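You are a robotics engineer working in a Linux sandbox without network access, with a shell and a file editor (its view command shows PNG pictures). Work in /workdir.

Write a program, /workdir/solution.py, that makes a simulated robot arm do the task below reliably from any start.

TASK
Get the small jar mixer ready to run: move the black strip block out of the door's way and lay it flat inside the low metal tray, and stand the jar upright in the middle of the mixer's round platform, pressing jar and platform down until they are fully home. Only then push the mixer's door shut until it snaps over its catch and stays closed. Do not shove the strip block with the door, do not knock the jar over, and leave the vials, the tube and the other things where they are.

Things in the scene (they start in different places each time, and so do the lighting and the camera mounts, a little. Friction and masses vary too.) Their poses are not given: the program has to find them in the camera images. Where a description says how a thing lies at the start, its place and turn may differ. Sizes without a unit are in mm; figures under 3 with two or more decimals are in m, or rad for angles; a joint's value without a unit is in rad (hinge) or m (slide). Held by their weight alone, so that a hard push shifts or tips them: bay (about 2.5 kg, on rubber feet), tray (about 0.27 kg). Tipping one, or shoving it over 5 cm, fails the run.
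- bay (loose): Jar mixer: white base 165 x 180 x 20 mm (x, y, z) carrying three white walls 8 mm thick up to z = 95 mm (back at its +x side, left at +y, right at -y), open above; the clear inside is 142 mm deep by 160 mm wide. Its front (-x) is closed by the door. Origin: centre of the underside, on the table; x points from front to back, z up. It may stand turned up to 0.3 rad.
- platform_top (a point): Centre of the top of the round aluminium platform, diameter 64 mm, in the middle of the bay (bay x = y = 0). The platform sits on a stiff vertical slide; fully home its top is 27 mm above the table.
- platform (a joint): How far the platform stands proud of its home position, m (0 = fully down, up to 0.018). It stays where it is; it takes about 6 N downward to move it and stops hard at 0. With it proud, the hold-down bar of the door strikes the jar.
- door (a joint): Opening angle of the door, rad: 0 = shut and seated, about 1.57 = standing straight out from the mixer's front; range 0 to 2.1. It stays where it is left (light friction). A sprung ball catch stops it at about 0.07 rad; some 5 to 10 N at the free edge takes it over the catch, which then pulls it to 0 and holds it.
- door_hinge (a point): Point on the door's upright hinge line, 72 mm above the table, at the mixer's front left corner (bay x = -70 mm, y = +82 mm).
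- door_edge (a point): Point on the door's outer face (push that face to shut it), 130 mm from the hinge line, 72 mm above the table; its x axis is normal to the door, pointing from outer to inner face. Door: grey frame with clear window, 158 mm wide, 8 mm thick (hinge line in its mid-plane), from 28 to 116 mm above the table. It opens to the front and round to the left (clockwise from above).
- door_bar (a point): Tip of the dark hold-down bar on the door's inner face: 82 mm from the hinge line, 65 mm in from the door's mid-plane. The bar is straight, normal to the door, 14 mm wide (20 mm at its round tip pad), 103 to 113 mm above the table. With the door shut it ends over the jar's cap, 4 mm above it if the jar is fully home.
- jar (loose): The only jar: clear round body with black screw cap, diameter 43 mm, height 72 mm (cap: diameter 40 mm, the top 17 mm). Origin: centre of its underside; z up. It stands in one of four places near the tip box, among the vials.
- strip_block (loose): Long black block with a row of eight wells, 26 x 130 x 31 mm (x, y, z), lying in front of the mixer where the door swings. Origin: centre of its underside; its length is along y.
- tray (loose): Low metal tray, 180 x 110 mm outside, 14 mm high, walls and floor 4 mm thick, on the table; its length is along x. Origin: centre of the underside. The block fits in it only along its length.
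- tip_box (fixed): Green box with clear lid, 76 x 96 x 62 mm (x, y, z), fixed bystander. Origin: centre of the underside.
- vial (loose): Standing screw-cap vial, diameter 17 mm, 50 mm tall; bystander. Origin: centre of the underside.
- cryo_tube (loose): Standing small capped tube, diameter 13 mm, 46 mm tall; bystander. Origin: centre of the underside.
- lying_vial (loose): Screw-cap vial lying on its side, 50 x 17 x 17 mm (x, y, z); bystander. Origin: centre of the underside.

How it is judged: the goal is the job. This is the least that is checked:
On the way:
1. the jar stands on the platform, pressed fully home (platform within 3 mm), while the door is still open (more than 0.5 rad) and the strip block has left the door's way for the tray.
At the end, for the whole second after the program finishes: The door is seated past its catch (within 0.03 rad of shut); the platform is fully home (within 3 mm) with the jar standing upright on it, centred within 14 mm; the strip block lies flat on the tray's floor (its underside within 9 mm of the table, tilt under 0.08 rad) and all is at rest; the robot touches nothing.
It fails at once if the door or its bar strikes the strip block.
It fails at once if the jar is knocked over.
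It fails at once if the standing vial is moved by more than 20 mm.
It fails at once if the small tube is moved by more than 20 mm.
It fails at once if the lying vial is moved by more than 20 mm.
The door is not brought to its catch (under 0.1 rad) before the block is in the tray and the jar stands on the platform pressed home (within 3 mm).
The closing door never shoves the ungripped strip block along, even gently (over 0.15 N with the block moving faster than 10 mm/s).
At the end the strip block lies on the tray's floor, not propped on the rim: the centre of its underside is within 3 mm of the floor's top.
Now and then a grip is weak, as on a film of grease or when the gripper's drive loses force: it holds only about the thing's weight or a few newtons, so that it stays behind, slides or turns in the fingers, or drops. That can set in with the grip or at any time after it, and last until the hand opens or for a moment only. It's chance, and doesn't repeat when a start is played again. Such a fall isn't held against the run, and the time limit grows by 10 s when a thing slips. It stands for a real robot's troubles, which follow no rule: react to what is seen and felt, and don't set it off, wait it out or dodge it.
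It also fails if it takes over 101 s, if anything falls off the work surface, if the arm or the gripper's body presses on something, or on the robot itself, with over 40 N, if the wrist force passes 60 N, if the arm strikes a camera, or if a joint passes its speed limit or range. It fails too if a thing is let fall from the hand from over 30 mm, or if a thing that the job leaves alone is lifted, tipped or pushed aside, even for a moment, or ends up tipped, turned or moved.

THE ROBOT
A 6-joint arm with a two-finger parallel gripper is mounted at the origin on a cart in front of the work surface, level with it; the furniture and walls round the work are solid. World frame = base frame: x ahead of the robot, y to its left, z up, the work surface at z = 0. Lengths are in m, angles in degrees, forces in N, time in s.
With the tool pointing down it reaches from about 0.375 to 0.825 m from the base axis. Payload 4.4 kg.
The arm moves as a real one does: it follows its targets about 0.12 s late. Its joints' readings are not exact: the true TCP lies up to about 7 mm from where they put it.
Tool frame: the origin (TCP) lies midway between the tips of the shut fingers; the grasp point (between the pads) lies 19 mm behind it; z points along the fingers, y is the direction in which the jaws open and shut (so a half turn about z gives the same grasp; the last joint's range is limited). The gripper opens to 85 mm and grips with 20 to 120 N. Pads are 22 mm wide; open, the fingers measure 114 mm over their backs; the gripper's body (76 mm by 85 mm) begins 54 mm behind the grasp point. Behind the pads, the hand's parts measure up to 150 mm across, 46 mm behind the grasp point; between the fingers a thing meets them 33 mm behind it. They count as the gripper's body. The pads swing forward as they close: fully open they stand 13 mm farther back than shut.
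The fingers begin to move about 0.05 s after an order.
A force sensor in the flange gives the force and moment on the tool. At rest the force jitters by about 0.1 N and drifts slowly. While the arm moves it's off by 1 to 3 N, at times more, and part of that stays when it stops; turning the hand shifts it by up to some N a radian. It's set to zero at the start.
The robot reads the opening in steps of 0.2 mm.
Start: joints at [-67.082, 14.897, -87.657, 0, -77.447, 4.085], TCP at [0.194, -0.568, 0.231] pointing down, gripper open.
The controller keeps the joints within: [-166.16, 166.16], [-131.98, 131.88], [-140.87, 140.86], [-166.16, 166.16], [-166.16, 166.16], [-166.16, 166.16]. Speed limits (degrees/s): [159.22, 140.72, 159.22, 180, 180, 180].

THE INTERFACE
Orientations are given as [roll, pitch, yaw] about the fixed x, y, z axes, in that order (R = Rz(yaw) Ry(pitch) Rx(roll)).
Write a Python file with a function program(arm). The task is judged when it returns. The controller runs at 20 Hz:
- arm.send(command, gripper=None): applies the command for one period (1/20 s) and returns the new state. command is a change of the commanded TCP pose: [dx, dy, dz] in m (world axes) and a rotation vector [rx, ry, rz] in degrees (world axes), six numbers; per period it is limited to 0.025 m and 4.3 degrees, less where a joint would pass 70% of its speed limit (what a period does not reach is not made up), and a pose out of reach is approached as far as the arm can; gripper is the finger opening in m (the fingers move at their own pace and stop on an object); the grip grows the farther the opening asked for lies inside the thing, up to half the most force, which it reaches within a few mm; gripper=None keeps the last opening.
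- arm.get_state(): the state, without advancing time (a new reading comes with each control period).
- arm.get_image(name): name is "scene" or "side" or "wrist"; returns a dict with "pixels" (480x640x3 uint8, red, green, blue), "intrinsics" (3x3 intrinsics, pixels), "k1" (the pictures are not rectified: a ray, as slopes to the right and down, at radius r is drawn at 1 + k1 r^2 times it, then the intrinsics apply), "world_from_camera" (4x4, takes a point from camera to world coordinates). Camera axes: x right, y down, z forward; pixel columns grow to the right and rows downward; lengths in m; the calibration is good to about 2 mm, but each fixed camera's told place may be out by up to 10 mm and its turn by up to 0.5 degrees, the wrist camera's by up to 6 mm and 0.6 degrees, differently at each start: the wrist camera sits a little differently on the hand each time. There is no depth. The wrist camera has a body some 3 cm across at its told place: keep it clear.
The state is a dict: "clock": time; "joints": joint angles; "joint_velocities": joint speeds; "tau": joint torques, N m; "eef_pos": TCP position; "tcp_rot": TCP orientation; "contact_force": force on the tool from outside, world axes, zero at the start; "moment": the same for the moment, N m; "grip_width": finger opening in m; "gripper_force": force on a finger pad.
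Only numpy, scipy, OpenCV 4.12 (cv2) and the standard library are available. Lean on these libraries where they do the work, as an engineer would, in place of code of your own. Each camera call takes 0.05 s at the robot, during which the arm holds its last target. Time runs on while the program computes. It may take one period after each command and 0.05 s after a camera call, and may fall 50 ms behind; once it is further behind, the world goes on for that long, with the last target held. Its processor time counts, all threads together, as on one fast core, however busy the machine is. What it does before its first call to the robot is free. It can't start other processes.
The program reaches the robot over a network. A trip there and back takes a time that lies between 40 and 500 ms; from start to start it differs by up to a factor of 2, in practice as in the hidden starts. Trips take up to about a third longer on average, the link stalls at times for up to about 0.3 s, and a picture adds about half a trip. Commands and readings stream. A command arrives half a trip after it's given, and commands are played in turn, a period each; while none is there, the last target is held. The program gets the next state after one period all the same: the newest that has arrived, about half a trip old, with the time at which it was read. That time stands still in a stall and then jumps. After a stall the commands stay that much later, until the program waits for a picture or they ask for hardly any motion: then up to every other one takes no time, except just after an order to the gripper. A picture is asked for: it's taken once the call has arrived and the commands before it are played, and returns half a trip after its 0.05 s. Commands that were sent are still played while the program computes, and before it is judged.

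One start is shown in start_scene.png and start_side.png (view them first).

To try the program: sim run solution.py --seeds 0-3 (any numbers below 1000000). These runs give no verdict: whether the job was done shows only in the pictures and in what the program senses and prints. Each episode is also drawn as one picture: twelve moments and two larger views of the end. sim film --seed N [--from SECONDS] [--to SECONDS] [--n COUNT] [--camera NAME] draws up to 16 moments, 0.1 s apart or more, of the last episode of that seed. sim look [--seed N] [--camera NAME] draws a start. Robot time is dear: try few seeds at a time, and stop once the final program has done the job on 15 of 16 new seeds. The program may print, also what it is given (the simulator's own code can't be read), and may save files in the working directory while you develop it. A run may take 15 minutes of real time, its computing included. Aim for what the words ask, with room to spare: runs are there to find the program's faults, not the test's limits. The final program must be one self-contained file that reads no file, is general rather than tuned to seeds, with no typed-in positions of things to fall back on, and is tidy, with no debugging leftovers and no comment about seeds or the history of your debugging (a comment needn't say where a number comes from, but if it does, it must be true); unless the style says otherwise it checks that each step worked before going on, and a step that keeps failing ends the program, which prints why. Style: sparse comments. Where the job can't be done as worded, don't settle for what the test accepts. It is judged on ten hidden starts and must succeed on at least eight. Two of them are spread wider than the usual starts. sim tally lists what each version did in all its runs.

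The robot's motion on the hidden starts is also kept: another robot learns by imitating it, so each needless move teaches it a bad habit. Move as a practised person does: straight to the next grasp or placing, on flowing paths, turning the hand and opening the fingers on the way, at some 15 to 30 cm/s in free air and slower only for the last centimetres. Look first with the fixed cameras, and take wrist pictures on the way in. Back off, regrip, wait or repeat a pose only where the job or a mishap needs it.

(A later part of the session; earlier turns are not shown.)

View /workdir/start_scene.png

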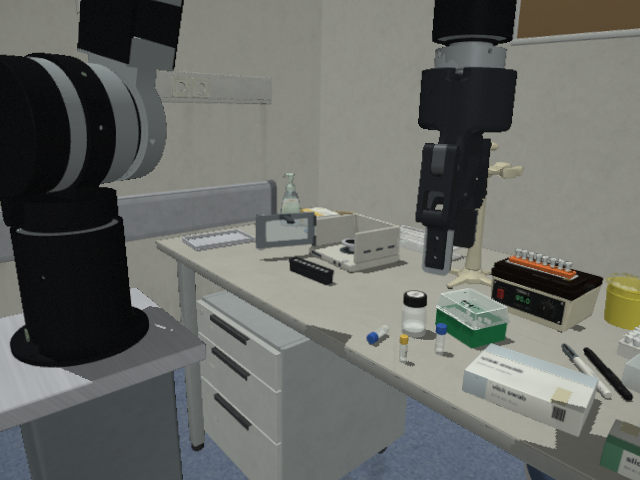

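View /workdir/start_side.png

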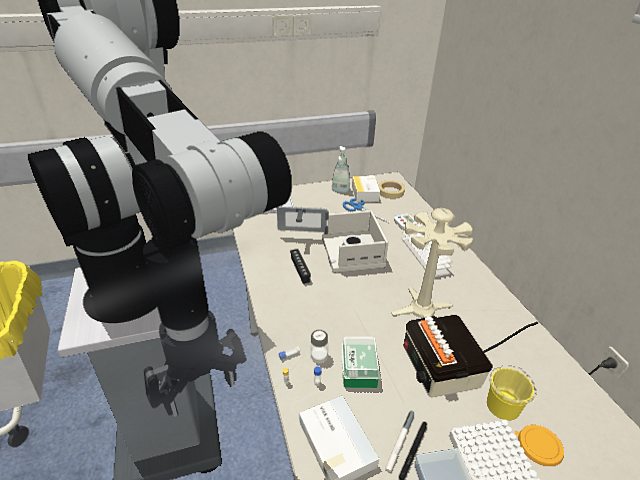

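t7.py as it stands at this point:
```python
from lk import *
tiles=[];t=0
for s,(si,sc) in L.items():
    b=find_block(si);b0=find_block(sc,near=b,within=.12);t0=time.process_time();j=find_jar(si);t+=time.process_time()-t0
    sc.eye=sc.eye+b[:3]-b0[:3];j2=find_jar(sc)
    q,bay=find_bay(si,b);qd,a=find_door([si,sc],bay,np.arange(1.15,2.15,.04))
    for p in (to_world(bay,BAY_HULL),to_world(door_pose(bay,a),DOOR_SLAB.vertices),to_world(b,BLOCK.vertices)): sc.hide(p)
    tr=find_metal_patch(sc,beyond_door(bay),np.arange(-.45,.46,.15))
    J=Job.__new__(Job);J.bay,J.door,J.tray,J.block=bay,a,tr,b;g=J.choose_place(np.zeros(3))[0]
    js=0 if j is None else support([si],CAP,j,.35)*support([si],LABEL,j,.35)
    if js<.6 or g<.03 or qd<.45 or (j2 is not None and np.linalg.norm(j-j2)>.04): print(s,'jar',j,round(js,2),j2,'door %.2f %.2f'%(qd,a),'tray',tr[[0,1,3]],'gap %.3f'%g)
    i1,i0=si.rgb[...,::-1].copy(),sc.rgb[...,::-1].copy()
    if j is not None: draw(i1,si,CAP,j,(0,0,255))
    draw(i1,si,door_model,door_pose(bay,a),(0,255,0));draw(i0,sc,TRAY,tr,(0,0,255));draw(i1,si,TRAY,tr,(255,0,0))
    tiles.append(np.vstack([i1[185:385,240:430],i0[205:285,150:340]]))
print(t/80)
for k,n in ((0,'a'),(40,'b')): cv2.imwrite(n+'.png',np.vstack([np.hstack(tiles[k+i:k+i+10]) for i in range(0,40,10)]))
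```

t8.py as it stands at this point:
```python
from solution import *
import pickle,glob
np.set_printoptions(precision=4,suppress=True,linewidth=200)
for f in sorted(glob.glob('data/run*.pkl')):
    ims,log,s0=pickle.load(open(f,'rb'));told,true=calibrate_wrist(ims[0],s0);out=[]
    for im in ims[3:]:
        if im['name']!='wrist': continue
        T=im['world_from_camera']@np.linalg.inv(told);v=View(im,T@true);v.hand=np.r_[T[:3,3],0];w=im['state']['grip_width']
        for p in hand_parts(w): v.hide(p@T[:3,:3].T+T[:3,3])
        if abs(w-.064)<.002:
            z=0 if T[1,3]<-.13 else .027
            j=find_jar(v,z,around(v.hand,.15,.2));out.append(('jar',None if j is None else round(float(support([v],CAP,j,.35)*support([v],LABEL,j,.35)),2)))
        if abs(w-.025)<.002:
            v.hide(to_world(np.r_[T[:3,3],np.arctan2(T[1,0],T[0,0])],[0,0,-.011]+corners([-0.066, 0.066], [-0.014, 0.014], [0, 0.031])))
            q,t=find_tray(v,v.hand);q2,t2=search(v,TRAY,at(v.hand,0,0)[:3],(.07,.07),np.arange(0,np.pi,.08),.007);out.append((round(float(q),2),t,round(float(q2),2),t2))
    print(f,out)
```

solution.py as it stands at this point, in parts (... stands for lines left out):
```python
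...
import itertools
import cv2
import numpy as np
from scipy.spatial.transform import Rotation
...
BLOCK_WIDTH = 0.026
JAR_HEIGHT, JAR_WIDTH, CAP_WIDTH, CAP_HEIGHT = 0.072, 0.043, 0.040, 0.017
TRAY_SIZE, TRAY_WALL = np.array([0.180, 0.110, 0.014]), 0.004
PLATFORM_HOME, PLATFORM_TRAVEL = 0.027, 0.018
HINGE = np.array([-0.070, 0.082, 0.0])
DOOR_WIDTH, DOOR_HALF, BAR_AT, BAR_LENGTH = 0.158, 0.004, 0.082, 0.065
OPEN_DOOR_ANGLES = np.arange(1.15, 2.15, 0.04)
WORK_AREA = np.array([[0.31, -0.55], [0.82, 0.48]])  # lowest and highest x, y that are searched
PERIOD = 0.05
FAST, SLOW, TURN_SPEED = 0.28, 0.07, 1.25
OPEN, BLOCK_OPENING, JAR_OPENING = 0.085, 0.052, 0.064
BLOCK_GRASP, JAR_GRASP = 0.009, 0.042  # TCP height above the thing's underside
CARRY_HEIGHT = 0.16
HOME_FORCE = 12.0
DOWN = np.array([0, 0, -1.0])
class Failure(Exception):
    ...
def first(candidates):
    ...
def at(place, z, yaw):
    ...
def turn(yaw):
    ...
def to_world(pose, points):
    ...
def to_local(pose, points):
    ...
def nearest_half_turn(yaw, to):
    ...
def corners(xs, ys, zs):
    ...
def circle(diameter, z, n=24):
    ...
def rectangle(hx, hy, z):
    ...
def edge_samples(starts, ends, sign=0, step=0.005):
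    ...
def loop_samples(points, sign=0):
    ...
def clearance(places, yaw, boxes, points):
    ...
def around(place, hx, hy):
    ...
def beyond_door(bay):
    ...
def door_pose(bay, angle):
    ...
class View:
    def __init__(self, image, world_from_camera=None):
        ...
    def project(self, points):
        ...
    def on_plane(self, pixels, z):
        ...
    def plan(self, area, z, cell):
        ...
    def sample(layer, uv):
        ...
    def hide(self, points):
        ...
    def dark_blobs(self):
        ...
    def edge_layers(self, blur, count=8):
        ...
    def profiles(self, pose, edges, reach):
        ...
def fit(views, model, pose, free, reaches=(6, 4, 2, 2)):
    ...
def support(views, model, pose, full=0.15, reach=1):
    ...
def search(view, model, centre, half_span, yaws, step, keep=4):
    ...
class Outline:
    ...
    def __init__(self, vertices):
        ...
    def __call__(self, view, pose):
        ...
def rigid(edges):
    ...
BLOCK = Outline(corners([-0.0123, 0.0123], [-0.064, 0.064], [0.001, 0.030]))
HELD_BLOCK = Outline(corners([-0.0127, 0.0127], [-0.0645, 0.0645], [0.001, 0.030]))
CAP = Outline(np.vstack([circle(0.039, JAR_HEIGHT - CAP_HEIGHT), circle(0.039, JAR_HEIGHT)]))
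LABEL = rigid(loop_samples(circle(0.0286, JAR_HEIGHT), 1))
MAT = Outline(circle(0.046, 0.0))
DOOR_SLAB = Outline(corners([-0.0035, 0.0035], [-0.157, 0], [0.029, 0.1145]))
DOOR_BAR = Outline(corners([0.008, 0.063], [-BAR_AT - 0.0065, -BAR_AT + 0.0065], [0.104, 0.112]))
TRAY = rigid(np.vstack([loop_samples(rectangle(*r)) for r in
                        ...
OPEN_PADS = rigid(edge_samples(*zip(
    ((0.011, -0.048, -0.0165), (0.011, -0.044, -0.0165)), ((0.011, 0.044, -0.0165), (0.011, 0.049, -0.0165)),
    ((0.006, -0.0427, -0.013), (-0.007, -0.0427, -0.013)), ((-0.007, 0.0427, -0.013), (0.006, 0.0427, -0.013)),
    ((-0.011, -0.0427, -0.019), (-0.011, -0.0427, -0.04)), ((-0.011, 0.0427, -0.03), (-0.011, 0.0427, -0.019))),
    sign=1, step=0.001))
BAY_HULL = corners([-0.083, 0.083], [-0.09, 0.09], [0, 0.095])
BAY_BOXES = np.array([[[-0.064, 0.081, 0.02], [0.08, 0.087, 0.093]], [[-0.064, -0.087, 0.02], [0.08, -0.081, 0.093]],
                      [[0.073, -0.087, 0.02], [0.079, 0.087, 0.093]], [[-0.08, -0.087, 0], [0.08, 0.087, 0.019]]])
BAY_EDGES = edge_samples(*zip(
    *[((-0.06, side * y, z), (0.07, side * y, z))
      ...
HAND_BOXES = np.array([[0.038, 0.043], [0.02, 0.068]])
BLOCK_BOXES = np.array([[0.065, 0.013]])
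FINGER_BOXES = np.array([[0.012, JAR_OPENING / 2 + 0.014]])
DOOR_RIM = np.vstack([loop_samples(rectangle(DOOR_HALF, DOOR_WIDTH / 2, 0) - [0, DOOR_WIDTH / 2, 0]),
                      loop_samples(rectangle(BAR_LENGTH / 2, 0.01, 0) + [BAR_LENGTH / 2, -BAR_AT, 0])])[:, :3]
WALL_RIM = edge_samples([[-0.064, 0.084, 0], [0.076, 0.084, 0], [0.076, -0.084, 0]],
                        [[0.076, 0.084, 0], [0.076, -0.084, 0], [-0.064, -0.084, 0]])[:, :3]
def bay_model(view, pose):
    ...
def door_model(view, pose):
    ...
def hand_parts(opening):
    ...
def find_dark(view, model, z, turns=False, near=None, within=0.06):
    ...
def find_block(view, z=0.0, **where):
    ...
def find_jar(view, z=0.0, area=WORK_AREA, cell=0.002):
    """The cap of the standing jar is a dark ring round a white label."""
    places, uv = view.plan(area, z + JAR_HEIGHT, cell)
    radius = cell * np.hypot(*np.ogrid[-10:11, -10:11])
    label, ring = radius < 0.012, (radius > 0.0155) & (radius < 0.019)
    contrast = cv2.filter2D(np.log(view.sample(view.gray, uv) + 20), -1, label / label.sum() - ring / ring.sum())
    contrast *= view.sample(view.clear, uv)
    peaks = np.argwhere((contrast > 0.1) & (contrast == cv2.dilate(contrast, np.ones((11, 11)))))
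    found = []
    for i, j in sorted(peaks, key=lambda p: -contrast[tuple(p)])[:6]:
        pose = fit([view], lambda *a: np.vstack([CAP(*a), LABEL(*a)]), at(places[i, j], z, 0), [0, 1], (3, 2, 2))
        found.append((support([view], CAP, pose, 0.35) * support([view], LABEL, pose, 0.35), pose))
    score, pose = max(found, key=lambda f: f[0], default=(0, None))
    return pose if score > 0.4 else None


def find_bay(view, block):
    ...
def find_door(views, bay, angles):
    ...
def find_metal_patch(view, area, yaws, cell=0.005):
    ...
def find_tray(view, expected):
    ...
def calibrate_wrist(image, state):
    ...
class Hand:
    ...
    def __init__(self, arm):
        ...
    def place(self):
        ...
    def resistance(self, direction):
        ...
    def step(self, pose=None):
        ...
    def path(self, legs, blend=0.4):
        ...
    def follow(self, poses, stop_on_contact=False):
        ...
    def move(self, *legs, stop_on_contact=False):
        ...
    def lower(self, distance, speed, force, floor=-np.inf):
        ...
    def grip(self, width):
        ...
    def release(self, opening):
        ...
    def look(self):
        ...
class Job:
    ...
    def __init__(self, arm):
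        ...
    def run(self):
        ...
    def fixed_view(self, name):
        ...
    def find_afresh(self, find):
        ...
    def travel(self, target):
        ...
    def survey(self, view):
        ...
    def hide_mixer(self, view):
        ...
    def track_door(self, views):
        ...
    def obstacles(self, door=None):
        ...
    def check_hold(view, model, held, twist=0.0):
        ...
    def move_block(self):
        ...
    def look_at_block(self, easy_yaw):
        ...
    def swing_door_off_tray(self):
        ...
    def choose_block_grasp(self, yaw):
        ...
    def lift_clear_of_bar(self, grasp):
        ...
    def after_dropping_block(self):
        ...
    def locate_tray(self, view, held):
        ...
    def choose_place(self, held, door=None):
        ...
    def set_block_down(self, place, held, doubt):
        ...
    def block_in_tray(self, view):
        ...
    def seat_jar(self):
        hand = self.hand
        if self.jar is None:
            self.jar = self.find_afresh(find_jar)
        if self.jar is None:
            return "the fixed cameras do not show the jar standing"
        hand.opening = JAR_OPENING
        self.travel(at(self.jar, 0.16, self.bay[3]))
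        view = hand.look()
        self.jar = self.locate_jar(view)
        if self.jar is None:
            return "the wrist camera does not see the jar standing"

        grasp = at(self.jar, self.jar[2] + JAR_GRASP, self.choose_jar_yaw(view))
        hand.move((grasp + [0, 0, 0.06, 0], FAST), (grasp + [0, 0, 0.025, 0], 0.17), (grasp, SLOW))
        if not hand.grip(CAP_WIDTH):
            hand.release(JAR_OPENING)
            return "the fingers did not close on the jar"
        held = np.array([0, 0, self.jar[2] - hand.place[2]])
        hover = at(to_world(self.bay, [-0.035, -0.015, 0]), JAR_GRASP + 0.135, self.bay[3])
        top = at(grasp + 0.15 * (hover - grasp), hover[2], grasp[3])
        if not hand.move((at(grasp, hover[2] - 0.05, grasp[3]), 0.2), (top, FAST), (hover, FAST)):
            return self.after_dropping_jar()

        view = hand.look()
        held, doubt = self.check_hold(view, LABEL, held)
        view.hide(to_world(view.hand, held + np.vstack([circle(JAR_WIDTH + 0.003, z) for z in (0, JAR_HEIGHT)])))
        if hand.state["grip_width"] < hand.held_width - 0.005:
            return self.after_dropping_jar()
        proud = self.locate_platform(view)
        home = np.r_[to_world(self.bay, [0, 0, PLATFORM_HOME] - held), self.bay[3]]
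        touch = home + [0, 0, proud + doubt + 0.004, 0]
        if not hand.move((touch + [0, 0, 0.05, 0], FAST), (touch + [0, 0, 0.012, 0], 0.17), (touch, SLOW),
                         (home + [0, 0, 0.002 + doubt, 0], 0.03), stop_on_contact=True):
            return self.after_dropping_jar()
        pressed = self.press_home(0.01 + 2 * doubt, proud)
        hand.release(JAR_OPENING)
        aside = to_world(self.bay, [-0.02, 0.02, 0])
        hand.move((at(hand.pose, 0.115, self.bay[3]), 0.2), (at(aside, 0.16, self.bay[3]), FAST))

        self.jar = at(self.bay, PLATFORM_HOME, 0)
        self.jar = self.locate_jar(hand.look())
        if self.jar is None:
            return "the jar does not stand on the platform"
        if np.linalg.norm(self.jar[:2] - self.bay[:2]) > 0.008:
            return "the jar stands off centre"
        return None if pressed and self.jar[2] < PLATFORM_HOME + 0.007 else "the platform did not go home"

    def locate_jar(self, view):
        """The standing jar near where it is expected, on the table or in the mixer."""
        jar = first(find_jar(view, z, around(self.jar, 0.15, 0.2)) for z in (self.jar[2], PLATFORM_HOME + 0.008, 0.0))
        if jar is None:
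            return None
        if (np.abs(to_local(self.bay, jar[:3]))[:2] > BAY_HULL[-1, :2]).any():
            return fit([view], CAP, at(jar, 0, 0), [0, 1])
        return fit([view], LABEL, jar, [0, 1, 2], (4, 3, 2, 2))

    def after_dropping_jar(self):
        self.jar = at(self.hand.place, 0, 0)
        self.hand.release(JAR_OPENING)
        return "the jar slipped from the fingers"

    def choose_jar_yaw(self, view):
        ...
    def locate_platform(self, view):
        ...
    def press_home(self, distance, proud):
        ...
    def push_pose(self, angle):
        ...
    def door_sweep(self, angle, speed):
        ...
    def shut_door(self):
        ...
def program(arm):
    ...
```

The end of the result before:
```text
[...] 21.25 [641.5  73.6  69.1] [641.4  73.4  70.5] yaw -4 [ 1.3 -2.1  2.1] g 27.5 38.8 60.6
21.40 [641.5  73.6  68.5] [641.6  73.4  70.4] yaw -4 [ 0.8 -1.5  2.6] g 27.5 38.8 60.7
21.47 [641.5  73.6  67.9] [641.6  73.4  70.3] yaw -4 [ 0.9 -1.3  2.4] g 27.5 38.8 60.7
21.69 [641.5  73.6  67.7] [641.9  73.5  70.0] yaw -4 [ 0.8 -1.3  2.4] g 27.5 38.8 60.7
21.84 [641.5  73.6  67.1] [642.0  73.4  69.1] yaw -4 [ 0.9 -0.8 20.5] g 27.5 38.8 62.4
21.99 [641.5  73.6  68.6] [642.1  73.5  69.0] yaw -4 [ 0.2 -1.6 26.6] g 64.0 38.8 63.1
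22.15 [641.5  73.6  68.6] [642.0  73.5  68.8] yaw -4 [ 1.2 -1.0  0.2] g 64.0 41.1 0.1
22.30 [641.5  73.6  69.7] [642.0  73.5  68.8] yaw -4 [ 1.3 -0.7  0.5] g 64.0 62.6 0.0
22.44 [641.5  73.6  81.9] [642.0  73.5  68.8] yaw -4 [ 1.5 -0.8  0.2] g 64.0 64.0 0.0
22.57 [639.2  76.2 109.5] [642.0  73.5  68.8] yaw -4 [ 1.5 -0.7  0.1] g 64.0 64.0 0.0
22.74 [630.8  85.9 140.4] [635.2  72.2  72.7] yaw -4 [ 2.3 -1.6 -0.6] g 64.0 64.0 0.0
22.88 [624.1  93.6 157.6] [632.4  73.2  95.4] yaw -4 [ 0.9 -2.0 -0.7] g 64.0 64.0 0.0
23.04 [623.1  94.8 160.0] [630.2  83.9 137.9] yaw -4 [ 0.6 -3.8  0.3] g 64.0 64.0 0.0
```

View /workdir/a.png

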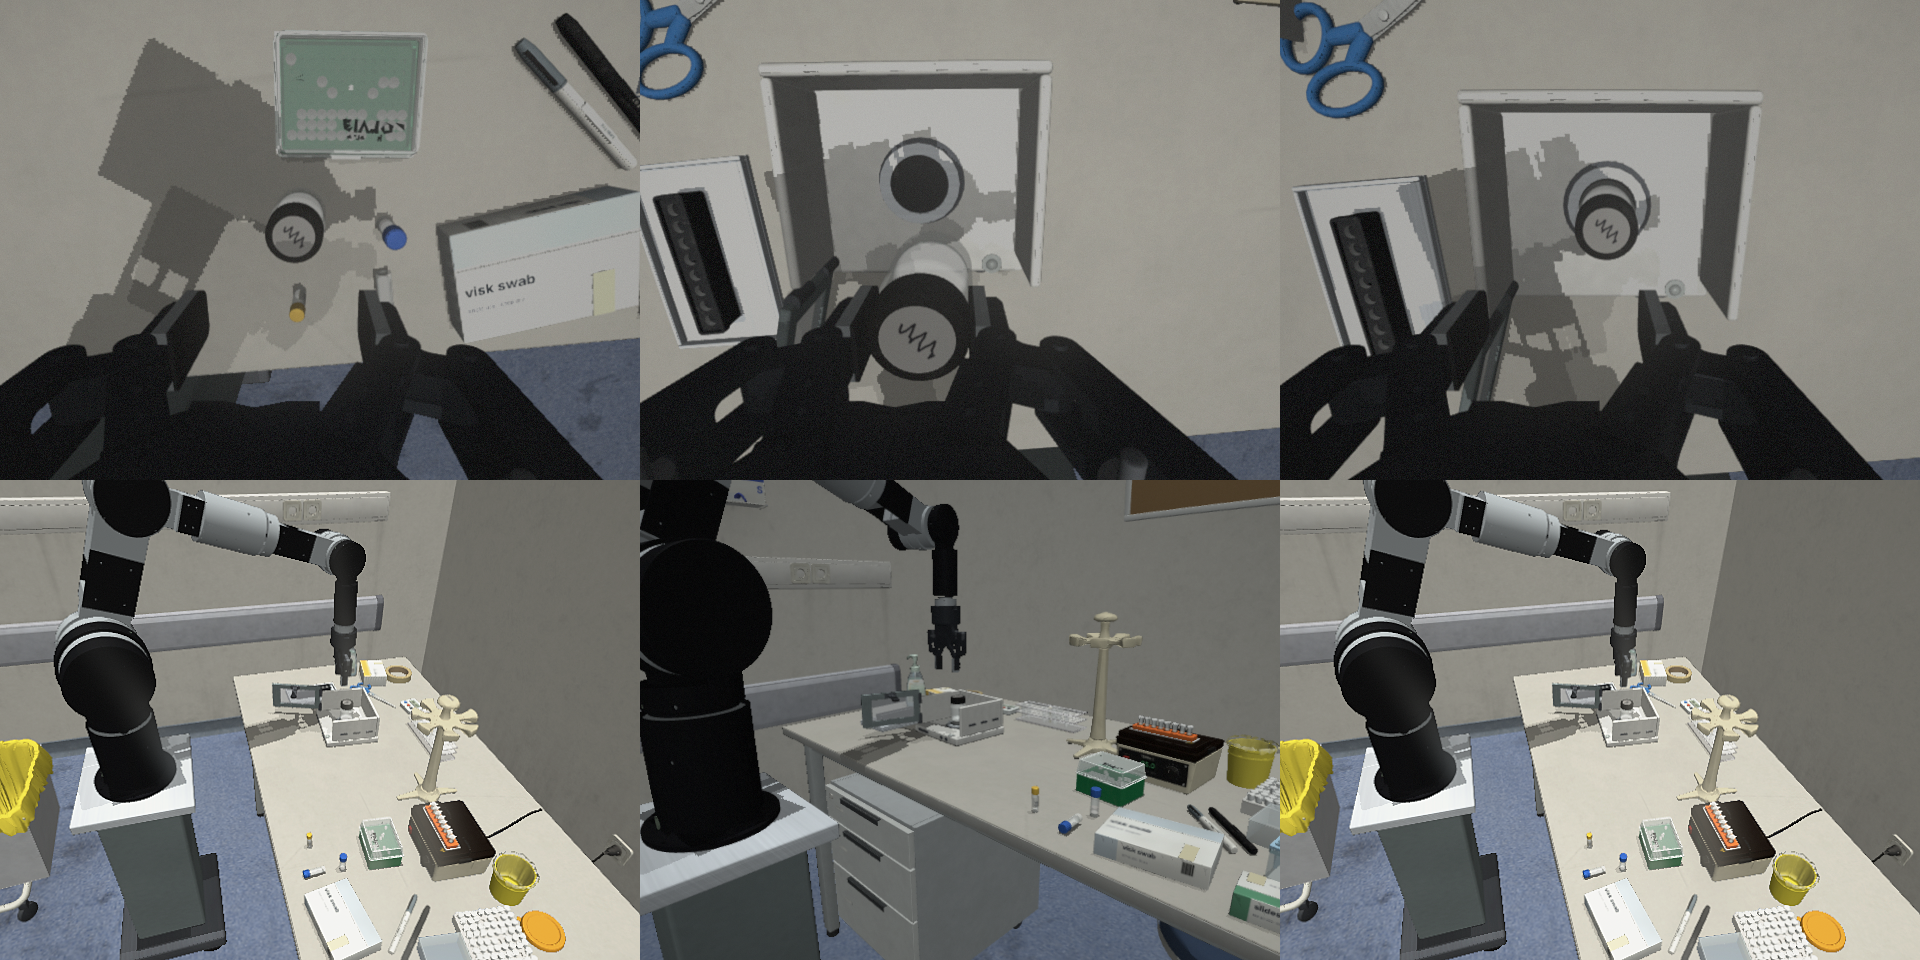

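```bash
cd /workdir; cat > t9.py <<'E'
from solution import *
import pickle
np.set_printoptions(precision=4,suppress=True,linewidth=200)
ims,log,s0=pickle.load(open('data/run136.pkl','rb'));told,true=calibrate_wrist(ims[0],s0)
for k,z in ((6,0),(8,.027)):
    im=ims[k];T=im['world_from_camera']@np.linalg.inv(told);view=View(im,T@true);cell=.002
    for p in hand_parts(.064): view.hide(p@T[:3,:3].T+T[:3,3])
    places, uv = view.plan(around(T[:3,3],.15,.2), z + JAR_HEIGHT, cell)
    radius = cell * np.hypot(*np.ogrid[-10:11, -10:11])
    label, ring = radius < 0.012, (radius > 0.0155) & (radius < 0.019)
    contrast = cv2.filter2D(np.log(view.sample(view.gray, uv) + 20), -1, label / label.sum() - ring / ring.sum())
    contrast *= view.sample(view.clear, uv)
    peaks = np.argwhere((contrast > 0.1) & (contrast == cv2.dilate(contrast, np.ones((11, 11)))))
    for i, j in sorted(peaks, key=lambda p: -contrast[tuple(p)])[:9]:
        pose = fit([view], lambda *a: np.vstack([CAP(*a), LABEL(*a)]), at(places[i, j], z, 0), [0, 1], (3, 2, 2))
        print(k,contrast[i,j],uv[i,j],pose,support([view], CAP, pose, 0.35) , support([view], LABEL, pose, 0.35))
E
python3 t9.py
```

```text
6 0.88502085 [602.7841  21.1843] [ 0.5955 -0.5586  0.      0.    ] 0.22436014811197916 0.13998370700412327
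6 0.7575218 [533.5768  18.9857] [ 0.6025 -0.5176  0.      0.    ] 0.09831493779232628 0.25383240381876626
6 0.6903524 [381.7796  20.6002] [ 0.6079 -0.433   0.      0.    ] 0.017685132367270335 0.07547283172607422
6 0.6890987 [339.1342  20.7045] [ 0.6089 -0.4063  0.      0.    ] 0.023740061691829135 0.04111449858721565
6 0.67204255 [292.228  233.8748] [ 0.4849 -0.3675  0.      0.    ] 1.0 1.0
6 0.67062235 [424.3479  20.6234] [ 0.6044 -0.4519  0.      0.    ] 0.017016024752096695 0.028518420808455524
6 0.66669095 [303.5317  20.2302] [ 0.6135 -0.3881  0.      0.    ] 0.06600152254104615 0.09933145840962727
6 0.64937973 [264.4268  20.2055] [ 0.6148 -0.3645  0.      0.    ] 0.01761838226091294 0.05750441153844198
6 0.635537 [466.7653  20.7748] [ 0.6029 -0.4794  0.      0.    ] 0.031511127948760986 0.009871879044701071
8 0.9625086 [618.7781  24.4471] [ 0.7423 -0.0874  0.027   0.    ] 0.012742653489112854 0.007074888174732526
8 0.75847024 [140.9937 301.6179] [0.6033 0.1948 0.027  0.    ] 0.05755722920099894 0.47468362535749165
8 0.7100335 [ 15.7396 250.0596] [0.6432 0.2704 0.027  0.    ] 0.19574594497680664 0.2802477478981018
8 0.6722995 [325.3216 228.6629] [0.6416 0.0745 0.027  0.    ] 0.9809674580891927 1.0
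8 0.6617001 [ 17.4337 123.0661] [0.7159 0.245  0.027  0.    ] 0.0629496845332059 0.16282049347372615
8 0.6571147 [17.0771 96.2433] [0.7295 0.2417 0.027  0.    ] 0.11972880363464355 0.2401438057422638
8 0.63956195 [403.076   22.1029] [0.7501 0.0275 0.027  0.    ] 0.0058874365958300505 0.01226971877945794
8 0.6388104 [241.8259  22.2977] [0.7563 0.1113 0.027  0.    ] 0.010922052643515846 0.013209136969902936
8 0.63754106 [195.9496  22.0778] [0.7587 0.1353 0.027  0.    ] 0.010315311096963427 0.01372940925990834
```

```bash
cd /workdir; python3 - <<'E'
s=open('solution.py').read()
a=s.index("    radius = cell * np.hypot");b=s.index("    peaks =")
s=s[:a]+'''    u, v = cell * np.mgrid[-10:11, -10:11]
    radius, shade = np.hypot(u, v), np.log(view.sample(view.gray, uv) + 20)
    ring = (radius > 0.0155) & (radius < 0.019)
    label, *quarters = [cv2.filter2D(shade, -1, mask / mask.sum()) for mask in
                        [radius < 0.012] + [ring & (side > 0.011) for side in (u, -u, v, -v)]]
    contrast = (label - np.max(quarters, axis=0)) * view.sample(view.clear, uv)
'''+s[b:]
s=s.replace("(contrast > 0.1)","(contrast > 0.05)").replace("-contrast[tuple(p)])[:6]","-contrast[tuple(p)])[:8]")
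s=s.replace('''        self.jar = self.locate_jar(view)
        if self.jar is None:
            return "the wrist camera''','''        if not self.locate_jar(view):
            self.jar = first([self.find_afresh(find_jar), self.jar])
            return "the wrist camera''')
s=s.replace('''        self.jar = self.locate_jar(hand.look())
        if self.jar is None:
''','''        if not self.locate_jar(hand.look()):
''')
a=s.index('        """The standing jar near where');b=s.index("    def after_dropping_jar")
s=s[:a]+'''        """Places the jar if it stands near where it is expected, on the table or in the mixer."""
        jar = first(find_jar(view, z, around(self.jar, 0.15, 0.2)) for z in (self.jar[2], PLATFORM_HOME + 0.008, 0.0))
        if jar is None:
            return False
        if (np.abs(to_local(self.bay, jar[:3]))[:2] > BAY_HULL[-1, :2]).any():
            self.jar = fit([view], CAP, at(jar, 0, 0), [0, 1])
        else:
            self.jar = fit([view], LABEL, jar, [0, 1, 2], (4, 3, 2, 2))
        return True

'''+s[b:]
open('solution.py','w').write(s)
E
python3 t7.py | grep -v "gap 0.0[0-3]"; python3 t8.py | sed 's/(0\.[0-9]*, array[^)]*)[^)]*))//g'
```

```text
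100 jar [ 0.429 -0.309  0.     0.   ] 0.84 [ 0.429 -0.282  0.     0.   ] door 0.71 1.94 tray [0.5  0.22 0.15] gap -0.019
101 jar [ 0.457 -0.281  0.     0.   ] 0.84 [ 0.566 -0.133  0.     0.   ] door 0.66 1.54 tray [ 0.51   0.281 -0.15 ] gap 0.182
102 jar [ 0.371 -0.369  0.     0.   ] 0.92 [ 0.375 -0.346  0.     0.   ] door 0.39 1.72 tray [ 0.51   0.328 -0.3  ] gap 0.062
117 jar [ 0.394 -0.383  0.     0.   ] 0.89 [ 0.393 -0.37   0.     0.   ] door 0.39 1.67 tray [0.45  0.325 0.3  ] gap 0.157
124 jar [ 0.516 -0.382  0.     0.   ] 0.82 [ 0.533 -0.331  0.     0.   ] door 0.30 1.26 tray [ 0.48   0.428 -0.   ] gap 0.130
132 jar [ 0.52  -0.301  0.     0.   ] 0.86 [ 0.539 -0.109  0.     0.   ] door 0.63 1.76 tray [0.51  0.276 0.45 ] gap 0.152
160 jar [ 0.4   -0.296  0.     0.   ] 0.96 [ 0.409 -0.234  0.     0.   ] door 0.66 1.75 tray [0.47  0.356 0.15 ] gap 0.194
161 jar [ 0.373 -0.294  0.     0.   ] 0.85 [ 0.376 -0.246  0.     0.   ] door 0.50 1.64 tray [0.48  0.363 0.15 ] gap 0.231
176 jar [ 0.468 -0.312  0.     0.   ] 0.85 [ 0.522 -0.037  0.     0.   ] door 0.79 1.78 tray [ 0.505  0.358 -0.   ] gap 0.153
0.06483190377500031
data/run10.pkl [, ('jar', 0.99), ('jar', 1.0)]
data/run100.pkl [, ('jar', 0.92), ('jar', 0.97)]
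data/run103.pkl [, ('jar', 1.0), ('jar', 0.99)]
data/run11.pkl [, ('jar', 1.0), ('jar', 1.0)]
data/run118.pkl [, ('jar', 1.0), ('jar', 1.0)]
data/run12.pkl [, , ('jar', 1.0), ('jar', 1.0)]
data/run124.pkl [, ('jar', 1.0), ('jar', 0.98)]
data/run13.pkl [, ('jar', 1.0), ('jar', 1.0)]
data/run136.pkl [, ('jar', 1.0), ('jar', 0.98)]
data/run14.pkl [, ('jar', 1.0), ('jar', 0.97)]
data/run15.pkl [, ('jar', 1.0), ('jar', 0.96)]
data/run16.pkl [, ('jar', 0.98), ('jar', 0.93)]
data/run17.pkl [, ('jar', 1.0), ('jar', 1.0)]
data/run5.pkl [, ('jar', 1.0), ('jar', 1.0)]
data/run6.pkl [, ('jar', 1.0), ('jar', 1.0)]
data/run7.pkl [, ('jar', 1.0), ('jar', 1.0)]
data/run8.pkl [, ('jar', 1.0), ('jar', 1.0)]
data/run9.pkl [, ('jar', 0.98), ('jar', 0.97)]
```

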